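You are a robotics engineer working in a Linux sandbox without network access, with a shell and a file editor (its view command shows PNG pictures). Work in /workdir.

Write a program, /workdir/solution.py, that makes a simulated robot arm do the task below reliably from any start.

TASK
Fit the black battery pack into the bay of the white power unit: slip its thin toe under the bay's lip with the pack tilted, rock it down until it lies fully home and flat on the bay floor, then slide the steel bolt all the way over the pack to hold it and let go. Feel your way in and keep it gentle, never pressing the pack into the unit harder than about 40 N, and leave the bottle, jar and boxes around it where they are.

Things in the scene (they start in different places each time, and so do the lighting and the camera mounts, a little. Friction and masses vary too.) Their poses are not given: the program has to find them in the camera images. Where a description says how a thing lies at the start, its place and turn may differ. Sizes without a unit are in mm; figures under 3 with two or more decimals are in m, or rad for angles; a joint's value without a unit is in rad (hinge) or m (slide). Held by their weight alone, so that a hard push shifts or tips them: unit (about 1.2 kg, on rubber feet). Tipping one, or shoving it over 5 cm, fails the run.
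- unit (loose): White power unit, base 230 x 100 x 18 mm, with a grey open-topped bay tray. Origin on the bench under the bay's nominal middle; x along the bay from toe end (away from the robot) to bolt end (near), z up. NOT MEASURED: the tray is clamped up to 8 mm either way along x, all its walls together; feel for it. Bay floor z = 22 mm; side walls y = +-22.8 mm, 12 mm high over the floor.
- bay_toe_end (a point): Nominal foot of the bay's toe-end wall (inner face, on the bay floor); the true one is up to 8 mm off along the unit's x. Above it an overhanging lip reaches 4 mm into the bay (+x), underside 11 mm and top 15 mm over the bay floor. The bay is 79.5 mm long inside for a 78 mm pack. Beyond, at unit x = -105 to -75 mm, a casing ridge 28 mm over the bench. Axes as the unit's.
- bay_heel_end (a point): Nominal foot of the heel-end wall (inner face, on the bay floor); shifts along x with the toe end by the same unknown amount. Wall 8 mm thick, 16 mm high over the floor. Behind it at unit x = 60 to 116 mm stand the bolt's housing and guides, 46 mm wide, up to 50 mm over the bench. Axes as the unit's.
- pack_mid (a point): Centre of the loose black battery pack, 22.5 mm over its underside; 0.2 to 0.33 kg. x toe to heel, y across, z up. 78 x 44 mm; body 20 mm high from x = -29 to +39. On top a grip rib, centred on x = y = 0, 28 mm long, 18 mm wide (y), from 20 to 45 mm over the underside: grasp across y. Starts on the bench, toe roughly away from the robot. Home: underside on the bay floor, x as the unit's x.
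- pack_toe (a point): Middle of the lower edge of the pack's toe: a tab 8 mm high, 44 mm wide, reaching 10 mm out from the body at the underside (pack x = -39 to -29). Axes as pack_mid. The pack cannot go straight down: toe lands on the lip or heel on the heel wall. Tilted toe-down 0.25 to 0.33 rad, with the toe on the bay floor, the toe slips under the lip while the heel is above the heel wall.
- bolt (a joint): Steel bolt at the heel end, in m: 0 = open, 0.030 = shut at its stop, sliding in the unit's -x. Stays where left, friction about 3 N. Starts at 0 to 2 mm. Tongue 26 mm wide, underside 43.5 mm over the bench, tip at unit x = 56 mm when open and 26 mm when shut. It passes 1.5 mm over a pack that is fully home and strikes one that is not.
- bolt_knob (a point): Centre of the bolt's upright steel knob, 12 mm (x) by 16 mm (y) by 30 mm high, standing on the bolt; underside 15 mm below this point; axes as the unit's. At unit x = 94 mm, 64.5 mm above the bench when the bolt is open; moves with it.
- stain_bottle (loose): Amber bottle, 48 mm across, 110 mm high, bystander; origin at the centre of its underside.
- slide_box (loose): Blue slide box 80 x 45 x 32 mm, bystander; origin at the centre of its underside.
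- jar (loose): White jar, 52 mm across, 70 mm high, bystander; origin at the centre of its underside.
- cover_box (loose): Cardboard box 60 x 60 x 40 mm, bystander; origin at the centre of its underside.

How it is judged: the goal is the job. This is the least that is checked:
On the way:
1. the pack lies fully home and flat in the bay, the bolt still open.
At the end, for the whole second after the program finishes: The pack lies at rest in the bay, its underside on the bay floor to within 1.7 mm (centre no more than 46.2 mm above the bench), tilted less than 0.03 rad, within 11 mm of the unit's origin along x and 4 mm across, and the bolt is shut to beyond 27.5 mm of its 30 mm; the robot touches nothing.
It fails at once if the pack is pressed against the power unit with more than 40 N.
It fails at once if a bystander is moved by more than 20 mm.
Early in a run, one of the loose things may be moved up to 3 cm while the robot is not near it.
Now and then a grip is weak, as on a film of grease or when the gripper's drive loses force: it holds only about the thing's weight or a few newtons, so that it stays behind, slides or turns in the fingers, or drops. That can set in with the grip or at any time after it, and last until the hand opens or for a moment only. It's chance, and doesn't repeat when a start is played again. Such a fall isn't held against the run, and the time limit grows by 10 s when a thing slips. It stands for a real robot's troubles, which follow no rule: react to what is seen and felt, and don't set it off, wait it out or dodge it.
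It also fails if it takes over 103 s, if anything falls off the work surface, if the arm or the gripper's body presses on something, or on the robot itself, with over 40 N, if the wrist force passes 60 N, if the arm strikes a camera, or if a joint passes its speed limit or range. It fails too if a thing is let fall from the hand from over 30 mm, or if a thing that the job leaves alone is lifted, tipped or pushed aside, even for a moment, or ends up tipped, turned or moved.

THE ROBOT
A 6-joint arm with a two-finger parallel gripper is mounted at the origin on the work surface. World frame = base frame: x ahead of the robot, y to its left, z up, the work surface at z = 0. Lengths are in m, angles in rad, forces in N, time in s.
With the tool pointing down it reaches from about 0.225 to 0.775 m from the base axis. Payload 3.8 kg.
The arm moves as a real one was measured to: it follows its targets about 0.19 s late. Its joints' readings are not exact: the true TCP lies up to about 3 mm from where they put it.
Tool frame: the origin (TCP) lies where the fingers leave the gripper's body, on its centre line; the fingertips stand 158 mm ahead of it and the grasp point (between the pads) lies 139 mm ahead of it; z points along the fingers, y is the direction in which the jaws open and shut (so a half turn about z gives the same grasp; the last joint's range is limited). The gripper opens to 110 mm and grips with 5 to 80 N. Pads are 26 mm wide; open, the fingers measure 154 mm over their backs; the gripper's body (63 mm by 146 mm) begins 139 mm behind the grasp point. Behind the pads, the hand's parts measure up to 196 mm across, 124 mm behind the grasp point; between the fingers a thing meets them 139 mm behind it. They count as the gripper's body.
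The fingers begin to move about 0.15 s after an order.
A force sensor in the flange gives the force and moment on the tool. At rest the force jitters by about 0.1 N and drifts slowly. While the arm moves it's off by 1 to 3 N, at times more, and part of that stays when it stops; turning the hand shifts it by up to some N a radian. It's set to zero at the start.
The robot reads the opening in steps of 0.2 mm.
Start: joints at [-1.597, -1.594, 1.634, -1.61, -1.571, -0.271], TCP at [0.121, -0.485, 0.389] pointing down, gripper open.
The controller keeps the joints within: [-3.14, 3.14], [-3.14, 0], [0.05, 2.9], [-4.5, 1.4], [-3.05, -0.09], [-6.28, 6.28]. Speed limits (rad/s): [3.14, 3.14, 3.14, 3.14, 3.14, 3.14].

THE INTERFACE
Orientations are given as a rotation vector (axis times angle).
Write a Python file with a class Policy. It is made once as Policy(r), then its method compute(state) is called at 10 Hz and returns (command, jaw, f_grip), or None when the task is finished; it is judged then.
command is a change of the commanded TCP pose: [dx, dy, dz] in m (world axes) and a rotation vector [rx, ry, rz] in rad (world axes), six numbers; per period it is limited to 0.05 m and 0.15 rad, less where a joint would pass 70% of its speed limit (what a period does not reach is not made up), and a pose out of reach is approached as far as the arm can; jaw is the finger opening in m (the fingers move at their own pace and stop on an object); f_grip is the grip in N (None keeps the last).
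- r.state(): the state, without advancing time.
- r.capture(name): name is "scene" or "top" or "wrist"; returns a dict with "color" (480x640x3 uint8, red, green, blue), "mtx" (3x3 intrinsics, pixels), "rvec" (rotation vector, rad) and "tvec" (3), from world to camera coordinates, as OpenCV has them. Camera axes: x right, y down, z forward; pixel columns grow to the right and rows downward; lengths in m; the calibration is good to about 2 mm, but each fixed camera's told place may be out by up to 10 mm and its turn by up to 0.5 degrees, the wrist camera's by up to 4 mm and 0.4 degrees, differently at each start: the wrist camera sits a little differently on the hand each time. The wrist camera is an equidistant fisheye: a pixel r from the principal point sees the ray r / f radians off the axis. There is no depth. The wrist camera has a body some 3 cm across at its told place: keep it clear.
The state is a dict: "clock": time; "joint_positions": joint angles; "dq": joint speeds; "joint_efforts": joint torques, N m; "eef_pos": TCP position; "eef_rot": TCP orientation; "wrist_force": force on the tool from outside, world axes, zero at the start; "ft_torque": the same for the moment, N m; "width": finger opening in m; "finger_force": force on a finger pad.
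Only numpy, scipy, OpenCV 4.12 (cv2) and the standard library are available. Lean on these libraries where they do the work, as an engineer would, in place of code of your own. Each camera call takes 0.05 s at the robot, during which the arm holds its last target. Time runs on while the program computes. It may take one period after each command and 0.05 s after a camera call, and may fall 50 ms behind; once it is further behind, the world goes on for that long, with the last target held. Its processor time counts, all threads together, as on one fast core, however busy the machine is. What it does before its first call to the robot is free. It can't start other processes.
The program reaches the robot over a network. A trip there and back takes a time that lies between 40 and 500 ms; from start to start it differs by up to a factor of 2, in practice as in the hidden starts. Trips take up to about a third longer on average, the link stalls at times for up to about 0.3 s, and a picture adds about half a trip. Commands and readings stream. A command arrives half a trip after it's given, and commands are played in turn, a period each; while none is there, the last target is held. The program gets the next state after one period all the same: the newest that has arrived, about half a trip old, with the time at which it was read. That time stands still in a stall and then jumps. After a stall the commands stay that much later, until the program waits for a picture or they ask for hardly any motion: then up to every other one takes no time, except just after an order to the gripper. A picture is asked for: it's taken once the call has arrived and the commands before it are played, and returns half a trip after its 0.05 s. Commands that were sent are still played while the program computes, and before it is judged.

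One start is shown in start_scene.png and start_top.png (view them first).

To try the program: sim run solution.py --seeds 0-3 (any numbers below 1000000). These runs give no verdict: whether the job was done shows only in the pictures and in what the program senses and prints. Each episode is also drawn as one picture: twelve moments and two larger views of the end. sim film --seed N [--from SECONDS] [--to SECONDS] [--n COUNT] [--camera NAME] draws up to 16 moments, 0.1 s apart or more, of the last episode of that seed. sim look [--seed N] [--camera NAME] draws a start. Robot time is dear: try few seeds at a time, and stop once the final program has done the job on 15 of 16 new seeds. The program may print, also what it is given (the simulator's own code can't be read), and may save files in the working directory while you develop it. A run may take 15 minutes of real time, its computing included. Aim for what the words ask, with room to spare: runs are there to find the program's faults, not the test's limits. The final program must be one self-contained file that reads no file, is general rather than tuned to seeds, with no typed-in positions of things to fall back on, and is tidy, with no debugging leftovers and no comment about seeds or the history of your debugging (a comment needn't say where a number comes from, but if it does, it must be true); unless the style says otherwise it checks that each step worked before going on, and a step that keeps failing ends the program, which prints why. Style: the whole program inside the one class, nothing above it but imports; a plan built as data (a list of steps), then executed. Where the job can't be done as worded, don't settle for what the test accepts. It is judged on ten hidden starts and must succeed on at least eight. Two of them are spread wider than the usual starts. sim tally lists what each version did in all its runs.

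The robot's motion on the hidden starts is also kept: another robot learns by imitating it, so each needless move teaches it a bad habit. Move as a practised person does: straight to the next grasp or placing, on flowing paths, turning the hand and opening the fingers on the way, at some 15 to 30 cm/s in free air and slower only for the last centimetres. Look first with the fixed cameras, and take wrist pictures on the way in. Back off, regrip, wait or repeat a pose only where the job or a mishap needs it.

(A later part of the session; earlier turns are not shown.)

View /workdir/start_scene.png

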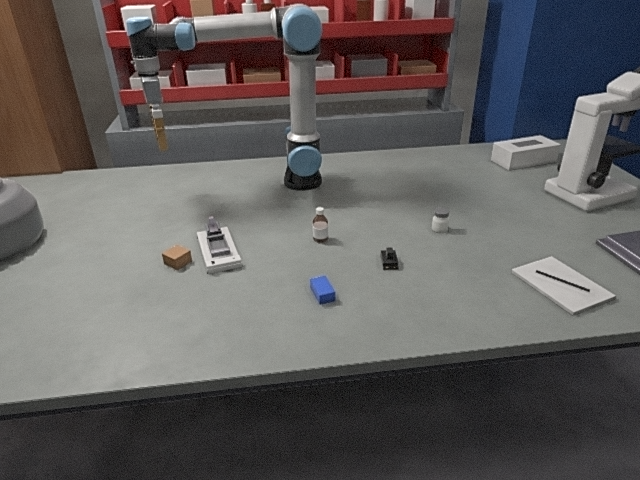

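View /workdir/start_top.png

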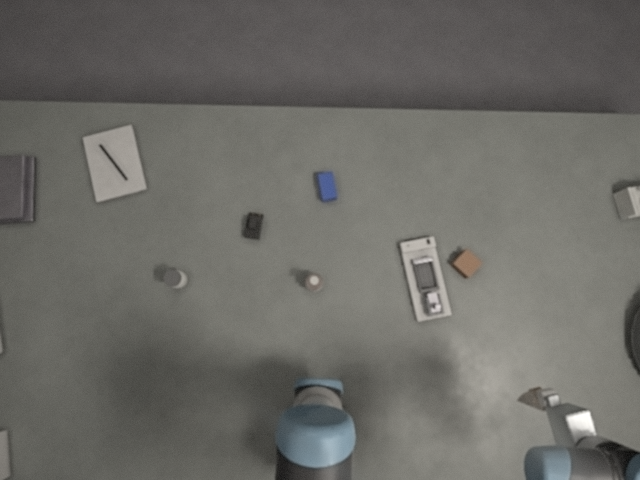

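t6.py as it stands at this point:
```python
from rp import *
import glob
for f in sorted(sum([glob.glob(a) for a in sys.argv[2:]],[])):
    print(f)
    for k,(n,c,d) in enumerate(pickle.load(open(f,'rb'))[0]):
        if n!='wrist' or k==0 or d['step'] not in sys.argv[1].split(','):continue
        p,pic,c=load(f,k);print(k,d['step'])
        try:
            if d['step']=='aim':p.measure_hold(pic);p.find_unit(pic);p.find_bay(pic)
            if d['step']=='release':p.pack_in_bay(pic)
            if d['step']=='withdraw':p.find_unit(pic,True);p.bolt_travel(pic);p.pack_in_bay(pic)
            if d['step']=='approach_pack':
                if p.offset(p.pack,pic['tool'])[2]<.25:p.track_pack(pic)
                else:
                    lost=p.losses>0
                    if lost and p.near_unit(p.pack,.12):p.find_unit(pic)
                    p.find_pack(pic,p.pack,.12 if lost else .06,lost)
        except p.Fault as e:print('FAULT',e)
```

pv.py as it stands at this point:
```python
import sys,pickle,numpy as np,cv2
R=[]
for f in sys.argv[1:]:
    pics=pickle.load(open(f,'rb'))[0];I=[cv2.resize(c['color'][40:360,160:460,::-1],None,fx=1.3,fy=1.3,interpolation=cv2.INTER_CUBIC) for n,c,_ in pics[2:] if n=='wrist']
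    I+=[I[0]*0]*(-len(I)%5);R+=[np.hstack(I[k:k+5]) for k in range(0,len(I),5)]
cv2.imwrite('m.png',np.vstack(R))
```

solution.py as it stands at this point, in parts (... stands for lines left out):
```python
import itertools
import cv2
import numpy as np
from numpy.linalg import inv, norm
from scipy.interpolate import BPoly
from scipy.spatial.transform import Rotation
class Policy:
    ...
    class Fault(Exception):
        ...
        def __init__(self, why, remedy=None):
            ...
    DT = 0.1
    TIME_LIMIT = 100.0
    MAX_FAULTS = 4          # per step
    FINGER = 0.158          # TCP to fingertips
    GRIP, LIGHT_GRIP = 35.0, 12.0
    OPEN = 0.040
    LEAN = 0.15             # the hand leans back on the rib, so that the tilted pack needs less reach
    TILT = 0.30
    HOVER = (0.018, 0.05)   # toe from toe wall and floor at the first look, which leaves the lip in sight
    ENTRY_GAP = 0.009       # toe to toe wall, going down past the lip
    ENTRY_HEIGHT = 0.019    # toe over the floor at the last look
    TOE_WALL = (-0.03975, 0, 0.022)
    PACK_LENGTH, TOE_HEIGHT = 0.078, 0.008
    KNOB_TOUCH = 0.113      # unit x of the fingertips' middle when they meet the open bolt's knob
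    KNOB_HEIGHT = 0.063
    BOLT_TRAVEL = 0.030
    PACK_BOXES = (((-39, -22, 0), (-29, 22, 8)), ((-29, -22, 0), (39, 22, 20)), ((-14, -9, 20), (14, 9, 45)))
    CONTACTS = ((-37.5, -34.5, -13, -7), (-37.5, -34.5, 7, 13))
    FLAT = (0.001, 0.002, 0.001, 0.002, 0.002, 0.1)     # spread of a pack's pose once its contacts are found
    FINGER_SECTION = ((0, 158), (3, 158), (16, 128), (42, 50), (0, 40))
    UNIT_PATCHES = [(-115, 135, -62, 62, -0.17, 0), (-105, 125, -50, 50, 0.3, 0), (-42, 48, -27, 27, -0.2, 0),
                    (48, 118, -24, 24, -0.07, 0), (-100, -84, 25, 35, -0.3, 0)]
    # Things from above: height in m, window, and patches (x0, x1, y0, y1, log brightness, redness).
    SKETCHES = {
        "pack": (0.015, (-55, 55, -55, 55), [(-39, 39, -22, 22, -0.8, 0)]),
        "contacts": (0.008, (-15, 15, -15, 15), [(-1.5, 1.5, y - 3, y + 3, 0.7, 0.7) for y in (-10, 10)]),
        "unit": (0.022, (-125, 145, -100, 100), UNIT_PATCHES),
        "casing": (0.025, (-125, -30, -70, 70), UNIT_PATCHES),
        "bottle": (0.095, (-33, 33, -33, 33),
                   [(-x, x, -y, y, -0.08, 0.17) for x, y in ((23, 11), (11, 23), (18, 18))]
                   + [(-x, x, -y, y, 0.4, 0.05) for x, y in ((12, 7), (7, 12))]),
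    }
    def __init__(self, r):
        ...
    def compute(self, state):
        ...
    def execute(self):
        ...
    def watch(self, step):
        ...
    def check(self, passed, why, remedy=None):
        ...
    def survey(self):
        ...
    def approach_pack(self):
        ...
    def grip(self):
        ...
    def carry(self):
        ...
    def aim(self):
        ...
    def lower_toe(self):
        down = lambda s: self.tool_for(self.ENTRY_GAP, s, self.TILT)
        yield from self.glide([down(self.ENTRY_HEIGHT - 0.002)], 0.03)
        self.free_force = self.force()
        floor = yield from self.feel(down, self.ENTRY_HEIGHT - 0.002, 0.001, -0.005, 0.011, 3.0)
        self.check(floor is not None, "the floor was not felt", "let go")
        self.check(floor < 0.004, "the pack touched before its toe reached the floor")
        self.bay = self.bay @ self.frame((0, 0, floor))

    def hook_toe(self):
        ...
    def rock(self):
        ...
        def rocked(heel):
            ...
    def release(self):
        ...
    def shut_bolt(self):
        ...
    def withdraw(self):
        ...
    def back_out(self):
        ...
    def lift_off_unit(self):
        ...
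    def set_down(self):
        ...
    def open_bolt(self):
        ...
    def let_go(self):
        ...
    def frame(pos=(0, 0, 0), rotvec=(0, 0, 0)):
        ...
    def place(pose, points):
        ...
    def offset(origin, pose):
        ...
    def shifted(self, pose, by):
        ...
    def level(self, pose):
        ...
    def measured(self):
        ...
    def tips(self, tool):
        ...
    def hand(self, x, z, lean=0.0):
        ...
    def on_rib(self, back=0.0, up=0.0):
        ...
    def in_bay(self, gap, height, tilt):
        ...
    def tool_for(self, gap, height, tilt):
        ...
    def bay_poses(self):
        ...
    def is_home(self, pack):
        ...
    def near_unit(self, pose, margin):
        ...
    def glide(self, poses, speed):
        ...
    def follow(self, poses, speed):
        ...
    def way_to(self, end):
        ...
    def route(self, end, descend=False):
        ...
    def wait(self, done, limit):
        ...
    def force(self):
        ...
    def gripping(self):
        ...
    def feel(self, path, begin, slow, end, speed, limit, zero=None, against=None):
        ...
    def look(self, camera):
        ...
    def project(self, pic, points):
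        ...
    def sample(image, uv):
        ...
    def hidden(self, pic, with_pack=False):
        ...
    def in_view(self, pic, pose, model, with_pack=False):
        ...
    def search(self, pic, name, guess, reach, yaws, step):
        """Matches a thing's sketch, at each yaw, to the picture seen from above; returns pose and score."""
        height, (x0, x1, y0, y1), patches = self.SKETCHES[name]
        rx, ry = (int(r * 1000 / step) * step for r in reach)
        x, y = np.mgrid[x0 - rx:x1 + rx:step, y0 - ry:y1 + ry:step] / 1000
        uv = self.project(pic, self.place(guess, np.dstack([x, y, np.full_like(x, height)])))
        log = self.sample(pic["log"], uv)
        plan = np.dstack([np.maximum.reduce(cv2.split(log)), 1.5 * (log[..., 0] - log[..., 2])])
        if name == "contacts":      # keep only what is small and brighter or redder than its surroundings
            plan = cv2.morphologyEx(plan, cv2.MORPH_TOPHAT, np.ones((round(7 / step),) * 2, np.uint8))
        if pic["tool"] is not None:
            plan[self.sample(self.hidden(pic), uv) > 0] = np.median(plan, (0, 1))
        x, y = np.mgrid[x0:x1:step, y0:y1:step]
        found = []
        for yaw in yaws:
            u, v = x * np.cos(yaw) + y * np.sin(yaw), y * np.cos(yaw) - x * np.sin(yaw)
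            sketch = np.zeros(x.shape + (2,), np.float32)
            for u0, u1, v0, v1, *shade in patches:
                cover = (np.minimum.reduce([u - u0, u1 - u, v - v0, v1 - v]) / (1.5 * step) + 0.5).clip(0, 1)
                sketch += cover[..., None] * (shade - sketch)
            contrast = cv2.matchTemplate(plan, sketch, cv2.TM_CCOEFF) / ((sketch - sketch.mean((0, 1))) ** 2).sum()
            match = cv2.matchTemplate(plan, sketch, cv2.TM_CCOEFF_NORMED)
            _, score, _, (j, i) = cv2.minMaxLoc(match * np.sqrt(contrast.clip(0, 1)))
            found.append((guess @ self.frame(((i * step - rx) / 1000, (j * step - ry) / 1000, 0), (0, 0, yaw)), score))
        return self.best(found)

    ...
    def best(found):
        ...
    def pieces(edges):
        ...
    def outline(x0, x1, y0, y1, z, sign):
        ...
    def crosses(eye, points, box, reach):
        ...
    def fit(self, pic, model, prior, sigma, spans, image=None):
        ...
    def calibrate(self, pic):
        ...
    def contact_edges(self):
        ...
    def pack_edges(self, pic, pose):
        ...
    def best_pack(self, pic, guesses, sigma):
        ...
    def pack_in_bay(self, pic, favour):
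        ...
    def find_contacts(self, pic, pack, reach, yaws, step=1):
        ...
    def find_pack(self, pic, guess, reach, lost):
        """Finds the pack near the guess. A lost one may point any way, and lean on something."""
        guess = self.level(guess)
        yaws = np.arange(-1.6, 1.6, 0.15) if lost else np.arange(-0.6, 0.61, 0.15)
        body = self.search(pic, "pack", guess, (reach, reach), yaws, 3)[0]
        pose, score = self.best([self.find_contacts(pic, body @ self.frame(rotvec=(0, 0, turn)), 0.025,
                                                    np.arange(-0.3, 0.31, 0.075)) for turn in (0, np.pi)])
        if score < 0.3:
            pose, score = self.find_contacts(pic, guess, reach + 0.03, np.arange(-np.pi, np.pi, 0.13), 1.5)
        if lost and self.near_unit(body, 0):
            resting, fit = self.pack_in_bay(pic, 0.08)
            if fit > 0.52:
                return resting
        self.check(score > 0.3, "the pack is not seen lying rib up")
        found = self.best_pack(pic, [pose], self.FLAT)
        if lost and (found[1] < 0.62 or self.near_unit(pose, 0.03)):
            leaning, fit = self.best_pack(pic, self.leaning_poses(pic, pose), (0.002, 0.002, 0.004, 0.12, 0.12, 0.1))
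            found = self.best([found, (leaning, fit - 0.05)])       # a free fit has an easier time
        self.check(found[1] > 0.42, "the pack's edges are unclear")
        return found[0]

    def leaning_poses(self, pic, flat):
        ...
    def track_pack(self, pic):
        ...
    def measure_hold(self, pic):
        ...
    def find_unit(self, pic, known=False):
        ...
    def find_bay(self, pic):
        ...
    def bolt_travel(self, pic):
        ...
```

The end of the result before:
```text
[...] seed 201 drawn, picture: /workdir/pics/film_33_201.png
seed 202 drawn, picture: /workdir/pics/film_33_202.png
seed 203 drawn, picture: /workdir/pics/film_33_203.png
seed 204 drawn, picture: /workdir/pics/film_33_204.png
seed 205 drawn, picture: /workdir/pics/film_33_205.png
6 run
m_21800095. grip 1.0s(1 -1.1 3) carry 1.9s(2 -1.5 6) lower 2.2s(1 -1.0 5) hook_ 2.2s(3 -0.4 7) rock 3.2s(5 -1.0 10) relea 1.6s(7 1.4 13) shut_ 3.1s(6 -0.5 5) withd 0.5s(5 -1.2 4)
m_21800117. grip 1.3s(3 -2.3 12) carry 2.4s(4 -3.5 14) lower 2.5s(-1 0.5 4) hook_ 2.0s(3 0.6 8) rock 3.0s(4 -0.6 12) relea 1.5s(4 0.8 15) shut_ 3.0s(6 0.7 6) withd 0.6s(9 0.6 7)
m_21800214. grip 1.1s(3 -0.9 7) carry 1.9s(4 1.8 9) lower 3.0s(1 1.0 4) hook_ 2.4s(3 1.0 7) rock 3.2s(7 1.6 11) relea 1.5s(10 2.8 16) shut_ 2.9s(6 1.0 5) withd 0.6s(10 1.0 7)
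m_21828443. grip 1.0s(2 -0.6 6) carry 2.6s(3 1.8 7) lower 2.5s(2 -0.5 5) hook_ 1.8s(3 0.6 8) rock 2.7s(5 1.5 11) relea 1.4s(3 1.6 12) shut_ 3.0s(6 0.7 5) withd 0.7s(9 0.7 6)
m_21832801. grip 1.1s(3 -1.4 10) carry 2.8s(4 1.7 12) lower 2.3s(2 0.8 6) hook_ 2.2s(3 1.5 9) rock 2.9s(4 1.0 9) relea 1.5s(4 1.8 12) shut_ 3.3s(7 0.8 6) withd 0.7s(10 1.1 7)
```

```bash
cd /workdir; sed -i 's/p.offset(p.pack,pic\[.tool.\])\[2\]<.25/p.offset(p.pack,pic["tool"])[2]<.245 and p.offset(p.pack,pic["tool"])[0]<.045/' t6.py; sed -i 's/if p.offset(p.pack,pic\["tool"\]).*:p.track_pack/if p.tips(d["target"])[2]-p.pack[2,3]<.075 and abs(p.offset(p.pack,p.frame(p.tips(d["target"])))[0])<.005:p.track_pack/' t6.py;  python3 t6.py approach_pack 'd/k*' 'd/j[BF]*' 'd/iC*' | grep -E -A1 'inbay|FAULT'|cut -c1-110; python3 pv.py d/m_21832801.pkl d/m_21828443.pkl
```

View /workdir/m.png

```text
17.6 inbay 0.63 0.60 0.50 0.40 0.48
17.6 pack [ 2.05  0.35 21.65  0.44 -0.27  0.01] 
--
11.1 inbay 0.24 0.31 0.24 0.23 0.30
11.1 pack [  -8.58  -14.59   23.09  209.36 -222.28  -65.06] 0.48 0.32 0.59 0.49 0.60
--
11.1 inbay 0.34 0.26 0.25 0.26 0.33
11.1 pack [ -3.37   4.22  35.12  -7.74 -88.02 -10.65] 0.42 0.38 0.65 0.62 0.59
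--
10.9 inbay 0.36 0.35 0.38 0.27 0.35
10.9 pack [  -4.16    6.58   36.3    -3.18  -53.59 -148.51] 0.37 0.31 0.65 0.66 0.66
--
15.9 inbay 0.50 0.67 0.66 0.42 0.45
15.9 pack [  -2.1    -0.14   32.25   -0.28 -212.06    0.45] 
--
15.4 inbay 0.34 0.59 0.56 0.39 0.57
15.4 pack [  -1.66   -0.19   32.16    0.89 -211.93   -2.75] 
--
53.9 inbay 0.52 0.45 0.46 0.36 0.46
53.9 pack [-0.54  0.   21.93  0.25 -0.82  0.28]
```

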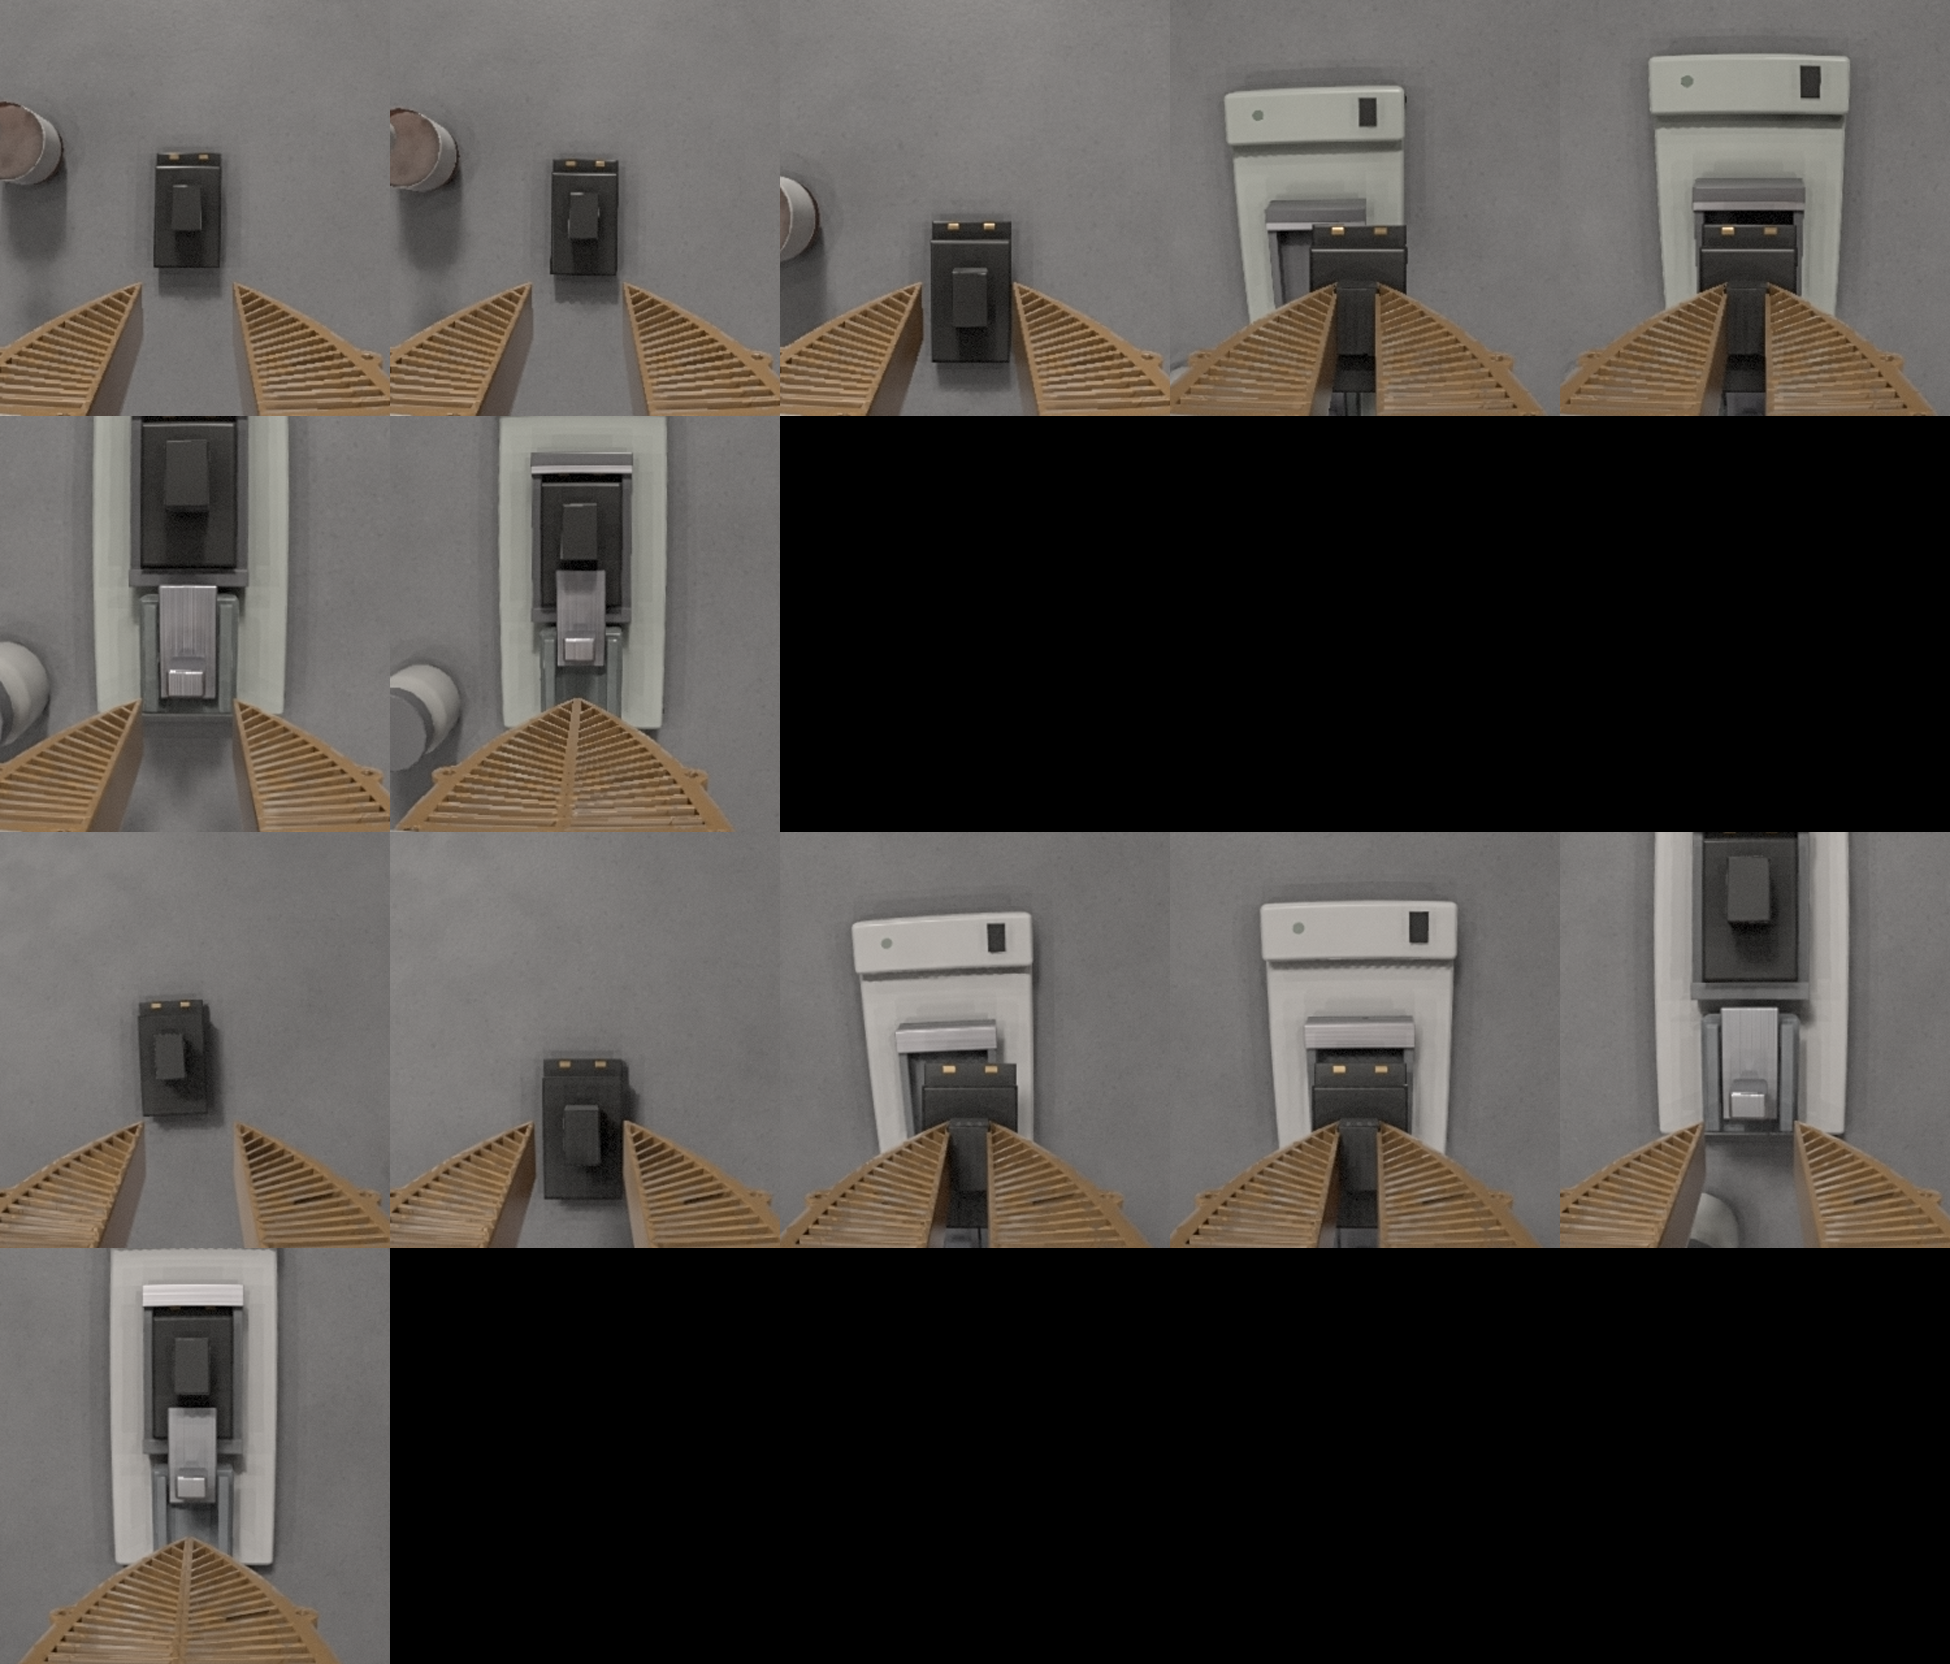

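```bash
cd /workdir; python3 - <<'E'
s=open('solution.py').read()
def rep(a,b):
    global s
    assert s.count(a)==1,(a,s.count(a))
    s=s.replace(a,b)
rep("y + 3, 0.7, 0.7)","y + 3, 0.25, 0.65)")
rep('''      # keep only what is small and brighter or redder than its surroundings
            plan = cv2.morphologyEx(plan, cv2.MORPH_TOPHAT, np.ones((round(7 / step),) * 2, np.uint8))''','''      # keep only small spots, and trust their colour over their brightness
            plan = cv2.morphologyEx(plan, cv2.MORPH_TOPHAT, np.ones((round(7 / step),) * 2, np.uint8))
            plan[..., 0] *= 0.35''')
rep('''        if score < 0.3:
            pose, score = self.find_contacts(pic, guess, reach + 0.03, np.arange(-np.pi, np.pi, 0.13), 1.5)
''','''        poses = [pose]
        if score < 0.3:
            pose, score = self.find_contacts(pic, guess, reach + 0.03, np.arange(0, np.pi, 0.1), 1.5)
            poses = [pose, pose @ self.frame((-0.072, 0, 0), (0, 0, np.pi))]     # either side of the contacts
''')
rep('''        self.check(score > 0.3, "the pack is not seen lying rib up")
        found = self.best_pack(pic, [pose], self.FLAT)''','''        self.check(score > 0.25, "the pack is not seen lying rib up")
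        found = self.best_pack(pic, poses, self.FLAT)''')
rep('''            leaning, fit = self.best_pack(pic, self.leaning_poses(pic, pose), (0.002, 0.002, 0.004, 0.12, 0.12, 0.1))''','''            poses = [leaning for flat in poses for leaning in self.leaning_poses(pic, flat)]
            leaning, fit = self.best_pack(pic, poses, (0.002, 0.002, 0.004, 0.12, 0.12, 0.1))''')
rep("0.001, -0.005, 0.011, 3.0)","0.0015, -0.005, 0.011, 3.0)")
rep("floor < 0.004","floor < 0.005")
open('solution.py','w').write(s)
E
python3 t6.py approach_pack 'd/m_*' 'd/k*' 'd/j*' 'd/c_*' 'd/iC*' 'd/b_*' > o.txt; grep -c FAULT o.txt; grep -o 'cont:[0-9.]*' o.txt | sort | uniq -c | tr '\n' ' '; grep -A5 21832801 o.txt; sed -n 1,330p solution.py; awk 'length>120' solution.py
```

```text
0
      7 cont:0.02      13 cont:0.03       8 cont:0.04       3 cont:0.05       2 cont:0.06       1 cont:0.12       1 cont:0.34       1 cont:0.36       1 cont:0.37       1 cont:0.38       2 cont:0.39       4 cont:0.40       3 cont:0.41       1 cont:0.42       3 cont:0.43       3 cont:0.44       3 cont:0.45       5 cont:0.46       4 cont:0.47       2 cont:0.48       1 cont:0.49       2 cont:0.50       4 cont:0.51       2 cont:0.52       3 cont:0.53       2 cont:0.54       1 cont:0.55       3 cont:0.56       4 cont:0.57       4 cont:0.58       3 cont:0.61       1 cont:0.62       2 cont:0.63       2 cont:0.64 d/m_21832801.pkl
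2 approach_pack
3.8 pack [-7.27  1.57 -0.29 -1.58 -2.08 -7.79] pack:0.88 cont:0.40 cont:0.04 0.82 0.82
3 approach_pack
5.1 pack [ -7.05   1.59   0.13   0.78  -1.68 -12.07] pack:0.88 cont:0.42 cont:0.03 0.85 0.86
4 approach_pack
import itertools

import cv2
import numpy as np
from numpy.linalg import inv, norm
from scipy.interpolate import BPoly
from scipy.spatial.transform import Rotation


class Policy:
    """Fits the battery pack toe first into the power unit's bay and shuts the bolt over it.

    Poses are 4x4 matrices in m. `unit` and `pack` have their origins on their undersides, `bay` at the foot
    of the toe wall, and `hold` is the pack in the tool frame. Shapes used for vision are in mm.
    Steps are generators that yield one tool pose per period and may return the name of the step to go to.
    """

    class Fault(Exception):
        """A check has failed. `remedy` names the step to go to, if not the plan's usual one."""

        def __init__(self, why, remedy=None):
            super().__init__(why)
            self.remedy = remedy

    DT = 0.1
    TIME_LIMIT = 100.0
    MAX_FAULTS = 4          # per step
    FINGER = 0.158          # TCP to fingertips
    GRIP, LIGHT_GRIP = 35.0, 12.0
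    OPEN = 0.040
    LEAN = 0.15             # the hand leans back on the rib, so that the tilted pack needs less reach
    TILT = 0.30
    HOVER = (0.018, 0.05)   # toe from toe wall and floor at the first look, which leaves the lip in sight
    ENTRY_GAP = 0.009       # toe to toe wall, going down past the lip
    ENTRY_HEIGHT = 0.019    # toe over the floor at the last look
    TOE_WALL = (-0.03975, 0, 0.022)
    PACK_LENGTH, TOE_HEIGHT = 0.078, 0.008
    KNOB_TOUCH = 0.113      # unit x of the fingertips' middle when they meet the open bolt's knob
    KNOB_HEIGHT = 0.063
    BOLT_TRAVEL = 0.030

    PACK_BOXES = (((-39, -22, 0), (-29, 22, 8)), ((-29, -22, 0), (39, 22, 20)), ((-14, -9, 20), (14, 9, 45)))
    CONTACTS = ((-37.5, -34.5, -13, -7), (-37.5, -34.5, 7, 13))
    FLAT = (0.001, 0.002, 0.001, 0.002, 0.002, 0.1)     # spread of a pack's pose once its contacts are found
    FINGER_SECTION = ((0, 158), (3, 158), (16, 128), (42, 50), (0, 40))
    UNIT_PATCHES = [(-115, 135, -62, 62, -0.17, 0), (-105, 125, -50, 50, 0.3, 0), (-42, 48, -27, 27, -0.2, 0),
                    (48, 118, -24, 24, -0.07, 0), (-100, -84, 25, 35, -0.3, 0)]
    # Things from above: height in m, window, and patches (x0, x1, y0, y1, log brightness, redness).
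    SKETCHES = {
        "pack": (0.015, (-55, 55, -55, 55), [(-39, 39, -22, 22, -0.8, 0)]),
        "contacts": (0.008, (-15, 15, -15, 15), [(-1.5, 1.5, y - 3, y + 3, 0.25, 0.65) for y in (-10, 10)]),
        "unit": (0.022, (-125, 145, -100, 100), UNIT_PATCHES),
        "casing": (0.025, (-125, -30, -70, 70), UNIT_PATCHES),
        "bottle": (0.095, (-33, 33, -33, 33),
                   [(-x, x, -y, y, -0.08, 0.17) for x, y in ((23, 11), (11, 23), (18, 18))]
                   + [(-x, x, -y, y, 0.4, 0.05) for x, y in ((12, 7), (7, 12))]),
    }

    def __init__(self, r):
        self.robot = r
        self.state = r.state()
        self.forces = [self.state["wrist_force"]]
        self.target = self.measured()
        self.jaw, self.squeeze = self.state["width"], self.GRIP
        self.told = self.mount = None       # the wrist camera's told place on the hand, and its correction
        self.unit = self.bay = self.pack = self.bottle = self.bench_spot = self.hold = None
        self.empty_force = None             # the wrist force just before the grip
        self.free_force = None              # the wrist force with the pack hanging free over the bay
        self.losses = 0                     # looks spent on a pack that is not where it was last seen

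        # (name, action, next step, step after a fault)
        self.plan = [
            ("survey", self.survey, "find pack", "survey"),
            ("find pack", self.approach_pack, "grip", "find pack"),
            ("grip", self.grip, "carry", "let go"),
            ("carry", self.carry, "aim", "let go"),
            ("aim", self.aim, "lower toe", "back out"),
            ("lower toe", self.lower_toe, "hook toe", "set down"),
            ("hook toe", self.hook_toe, "rock", "let go"),
            ("rock", self.rock, "release", "let go"),
            ("release", self.release, "shut bolt", "let go"),
            ("shut bolt", self.shut_bolt, "withdraw", "open bolt"),
            ("withdraw", self.withdraw, None, "open bolt"),
            # Only after a fault:
            ("back out", self.back_out, "aim", "let go"),
            ("set down", self.set_down, "let go", "let go"),
            ("open bolt", self.open_bolt, "let go", "let go"),
            ("let go", self.let_go, "find pack", "let go"),
        ]
        self.ticks = self.execute()

    def compute(self, state):
        self.state = state
        self.forces.append(state["wrist_force"])
        pose = next(self.ticks, None)
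        if pose is None:
            return None
        turn = Rotation.from_matrix(pose[:3, :3] @ self.target[:3, :3].T).as_rotvec()
        command = np.r_[pose[:3, 3] - self.target[:3, 3], turn]
        self.target = pose
        return command, self.jaw, self.squeeze

    def execute(self):
        steps = {name: rest for name, *rest in self.plan}
        faults = dict.fromkeys(steps, 0)
        name = self.plan[0][0]
        while name:
            action, following, fallback = steps[name]
            try:
                name = (yield from self.watch(action())) or following
            except self.Fault as fault:
                faults[name] += 1
                print(f"{self.state['clock']:.1f} s, {name}: {fault}")
                if faults[name] >= self.MAX_FAULTS or self.state["clock"] > self.TIME_LIMIT:
                    print(f"Giving up: '{name}' keeps failing ({fault}).")
                    return
                name = fault.remedy or fallback
        print("Done: the pack is home and the bolt is shut.")

    def watch(self, step):
        """Runs a step, and breaks it off if the pack leaves the fingers."""
        while True:
            try:
                pose = next(step)
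            except StopIteration as end:
                return end.value
            if self.hold is not None:
                self.check(self.state["width"] > 0.011, "the pack slipped out of the fingers", "let go")
                if self.state["width"] < 0.020:
                    self.pack = self.measured() @ self.hold
            yield pose

    def check(self, passed, why, remedy=None):
        if not passed:
            raise self.Fault(why, remedy)

    # ---- The job

    def survey(self):
        self.calibrate(self.look("wrist"))
        top = self.look("top")
        bench, reach = self.frame((0.54, 0, 0), (0, 0, np.pi)), (0.26, 0.46)
        pack_yaws = np.arange(-1.5, 1.51, 0.2)
        self.unit, unit_score = self.search(top, "unit", bench, reach, np.arange(-0.8, 0.81, 0.1), 5)
        self.bottle, bottle_score = self.search(top, "bottle", bench, reach, [0], 3)
        self.pack, pack_score = self.search(top, "pack", bench, reach, pack_yaws, 4)
        if pack_score < 0.65:
            # Glare can make the pack look paler from above than a shadow does.
            seen, pack_score = self.search(self.look("scene"), "pack", bench, reach, pack_yaws, 5)
            near = self.frame(seen[:3, 3], (0, 0, np.pi))
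            self.pack = self.search(top, "pack", near, (0.04, 0.04), pack_yaws, 4)[0]
        self.check(min(unit_score, bottle_score, pack_score) > 0.25, "unit, pack or bottle not seen")
        self.bay = self.unit @ self.frame(self.TOE_WALL)
        self.bench_spot = self.pack
        yield from ()

    def approach_pack(self):
        """Comes in over the pack, looking from high up and again from just over the rib."""
        self.jaw = self.OPEN
        lost = self.losses > 0
        over = self.level(self.pack) @ self.on_rib(0.04, 0.07 + 0.04 * max(self.losses, 1))
        yield from self.glide([*self.way_to(over), over], 0.30)
        self.losses += 1
        pic = self.look("wrist")
        if lost and self.near_unit(self.pack, 0.12) and self.find_unit(pic) and self.free_force is None:
            self.find_bay(pic)
        self.pack = self.find_pack(pic, self.pack, 0.04 + 0.04 * self.losses if lost else 0.06, lost)
        if lost and self.is_home(self.pack):
            yield from self.glide([self.unit @ self.hand(self.KNOB_TOUCH, 0.11)], 0.15)
            return "release"
        for _ in range(4):
            yield from self.glide([self.pack @ self.on_rib(0, 0.07), self.pack @ self.on_rib(0, 0.04)], 0.18)
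            before, self.pack = self.pack, self.track_pack(self.look("wrist"))
            if norm(self.offset(before, self.pack)[:2]) < 0.003:
                self.losses = 0
                return None
        raise self.Fault("the pack does not keep still")

    def grip(self):
        if not self.near_unit(self.pack, 0.03) and self.pack[2, 3] < 0.005:
            self.bench_spot = self.level(self.pack)
        self.jaw = 0.032
        self.empty_force = self.force()
        for pose in self.glide([self.pack @ self.on_rib(0, 0.025), self.pack @ self.on_rib()], 0.08):
            self.check(norm(self.state["wrist_force"] - self.empty_force) < 10, "the fingers struck something")
            yield pose
        self.jaw, self.squeeze = 0.0, self.GRIP
        self.check((yield from self.wait(self.gripping, 2.0)), "no firm grip on the rib")
        self.hold = inv(self.on_rib())

    def carry(self):
        if self.near_unit(self.pack, 0) and self.pack[2, 3] > 0.01:
            yield from self.lift_off_unit()
        yield from self.follow(self.route(self.tool_for(*self.HOVER, self.TILT)), 0.25)

    def aim(self):
        """Lines the toe up with the bay, measuring both in the same pictures."""
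        for look in range(5):
            pic = self.look("wrist")
            self.check(self.gripping() and self.measure_hold(pic), "the pack is slipping in the fingers", "set down")
            before = self.bay
            self.check(self.find_unit(pic, look > 0), "the unit is not seen")
            self.check(self.find_bay(pic) or not look, "the bay is not seen")
            if look and norm(self.offset(before, self.bay)[:2]) < 0.002:
                return
            heights = (self.ENTRY_HEIGHT,) if look else (0.045, 0.035, self.ENTRY_HEIGHT)
            yield from self.glide([self.tool_for(self.ENTRY_GAP, h, self.TILT) for h in heights], 0.08)
        raise self.Fault("the unit does not keep still")

    def lower_toe(self):
        down = lambda s: self.tool_for(self.ENTRY_GAP, s, self.TILT)
        yield from self.glide([down(self.ENTRY_HEIGHT - 0.002)], 0.03)
        self.free_force = self.force()
        floor = yield from self.feel(down, self.ENTRY_HEIGHT - 0.002, 0.0015, -0.005, 0.011, 3.0)
        self.check(floor is not None, "the floor was not felt", "let go")
        self.check(floor < 0.005, "the pack touched before its toe reached the floor")
        self.bay = self.bay @ self.frame((0, 0, floor))

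    def hook_toe(self):
        touch = self.TOE_HEIGHT * np.sin(self.TILT)
        ahead = lambda s: self.tool_for(s, 0.001, self.TILT)
        yield ahead(self.ENTRY_GAP)
        yield from self.wait(lambda: (self.state["wrist_force"] - self.free_force)[2] < 2, 1.0)
        wall = yield from self.feel(ahead, self.ENTRY_GAP, touch + 0.0015, touch - 0.004, 0.015, 2.5, self.free_force)
        self.check(wall is not None and wall < touch + 0.0035, "the toe wall was not felt where it should be")
        self.bay = self.bay @ self.frame((wall - touch, 0, 0))

    def rock(self):
        """Swings the heel down with the toe just clear of its wall, then feels the pack onto the floor."""
        def rocked(heel):
            tilt = max(heel, 0) / self.PACK_LENGTH
            return self.tool_for(self.TOE_HEIGHT * np.sin(tilt) + 0.0004, 0.001 + min(heel, 0), tilt)

        for heel in self.TILT * self.PACK_LENGTH - np.array([0, 0.0005, 0.0015, 0.003, 0.0045]):
            yield rocked(heel)      # the toe comes off its wall while the heel is still well above its own
        heel = yield from self.feel(rocked, heel, 0.001, -0.004, 0.016, 4.5, self.free_force, self.bay[:3, 2])
        self.check(heel is not None, "the pack does not bear on the floor")
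        self.check(heel < 0.005, "the heel is caught")
        yield rocked(heel)

    def release(self):
        """Lets go, passes the knob with the fingers either side of it, and sees that the pack is home."""
        self.jaw, self.hold = self.OPEN, None
        self.check((yield from self.wait(lambda: self.state["width"] > 0.02, 2.0)), "the fingers do not open")
        via = []
        if self.tips(self.target)[2] < self.KNOB_HEIGHT:
            via = [self.shifted(self.target, (0, 0, 0.018)), self.unit @ self.hand(0.02, self.KNOB_HEIGHT + 0.004)]
        yield from self.glide([*via, self.unit @ self.hand(self.KNOB_TOUCH + 0.006, self.KNOB_HEIGHT)], 0.18)
        self.jaw = 0.0
        yield self.target
        pic = self.look("wrist")
        self.pack, score = self.pack_in_bay(pic, 0.12)
        self.check(score > 0.42 and self.is_home(self.pack), "the pack is not home")

    def shut_bolt(self):
        yield from self.wait(lambda: self.state["width"] < 0.008, 1.5)
        push = lambda s: self.unit @ self.hand(self.KNOB_TOUCH - s, self.KNOB_HEIGHT)
        nearly = self.BOLT_TRAVEL - 0.003
        stuck = yield from self.feel(push, -0.006, nearly, nearly, 0.03, 7.5)
        self.check(stuck is None, "the bolt sticks")
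        yield from self.feel(push, nearly, nearly, self.BOLT_TRAVEL + 0.005, 0.03, 2.5)

    def withdraw(self):
        clear = self.KNOB_TOUCH - self.BOLT_TRAVEL + 0.012
        yield from self.glide([self.unit @ self.hand(clear, z) for z in (self.KNOB_HEIGHT, 0.115)], 0.15)
        pic = self.look("wrist")
        self.check(self.find_unit(pic, True), "the unit is not seen")
        self.check(self.bolt_travel(pic) > self.BOLT_TRAVEL - 0.0018, "the bolt is not shut")

    # ---- Recovery

    def back_out(self):
        rise = self.tool_for(*self.HOVER, self.TILT)[2, 3] - self.target[2, 3]
        yield from self.glide([self.shifted(self.target, (0, 0, max(rise, 0.02)))], 0.10)

    def lift_off_unit(self):
        """Draws the toe out from under the lip if it is there, and lifts by feel so as not to take the unit along."""
        gap, side, height, _, pitch, _ = self.offset(self.bay, self.pack @ self.frame((-self.PACK_LENGTH / 2, 0, 0)))
        if -0.003 < gap < self.ENTRY_GAP and abs(side) < 0.004 and height < 0.008:
            if pitch > -0.2:
                yield from self.glide([self.tool_for(0.003, 0.001, self.TILT)], 0.02)
            yield from self.glide([self.tool_for(self.ENTRY_GAP, 0.001, self.TILT)], 0.02)
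        start = self.target
        snag = yield from self.feel(lambda s: self.shifted(start, (0, 0, s)), 0, 0.02, 0.02, 0.02, 7.0, self.empty_force)
        self.check(snag is None, "the pack is snagged on the unit")

    def set_down(self):
        """Puts the pack back on the bench, to take a fresh grip. It may hang lower than it should."""
        down = lambda s: self.bench_spot @ self.on_rib(0, s)
        if self.tips(self.target)[2] < 0.09:
            yield from self.back_out()
        yield from self.follow(self.route(down(0.035), True), 0.20)
        yield from self.wait(lambda: norm((self.measured() - self.target)[:3, 3]) < 0.002, 1.0)
        self.squeeze = self.LIGHT_GRIP
        touch = yield from self.feel(down, 0.035, 0.001, 0, 0.012, 4.0)
        if touch is not None:
            yield down(touch)

    def open_bolt(self):
        """Passes the knob and pushes it back from the pack's side."""
        push = lambda s: self.unit @ self.hand(s, self.KNOB_HEIGHT)
        yield from self.glide([self.shifted(self.target, 0.012 * self.unit[:3, 0])], 0.05)
        self.jaw = self.OPEN
        yield from self.wait(lambda: self.state["width"] > 0.03, 2.0)
        yield from self.glide([push(0.043)], 0.08)
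        self.jaw = 0.0
        yield from self.wait(lambda: self.state["width"] < 0.008, 2.0)
        yield from self.feel(push, 0.043, 0.072, 0.076, 0.03, 7.5)
        yield from self.glide([self.shifted(self.target, -0.005 * self.unit[:3, 0])], 0.05)

    def let_go(self):
        self.jaw, self.hold, self.losses = self.OPEN, None, 1
        here = self.measured()
        if norm((here - self.target)[:3, 3]) < 0.01:
            yield here
        self.check((yield from self.wait(lambda: self.state["width"] > 0.03, 2.0)), "the fingers do not open")

    # ---- Poses

    @staticmethod
    def frame(pos=(0, 0, 0), rotvec=(0, 0, 0)):
        pose = np.eye(4)
        pose[:3, :3] = cv2.Rodrigues(np.array(rotvec, float))[0]
        pose[:3, 3] = pos
        return pose

    @staticmethod
    def place(pose, points):
        return np.asarray(points) @ pose[:3, :3].T + pose[:3, 3]

        snag = yield from self.feel(lambda s: self.shifted(start, (0, 0, s)), 0, 0.02, 0.02, 0.02, 7.0, self.empty_force)
```

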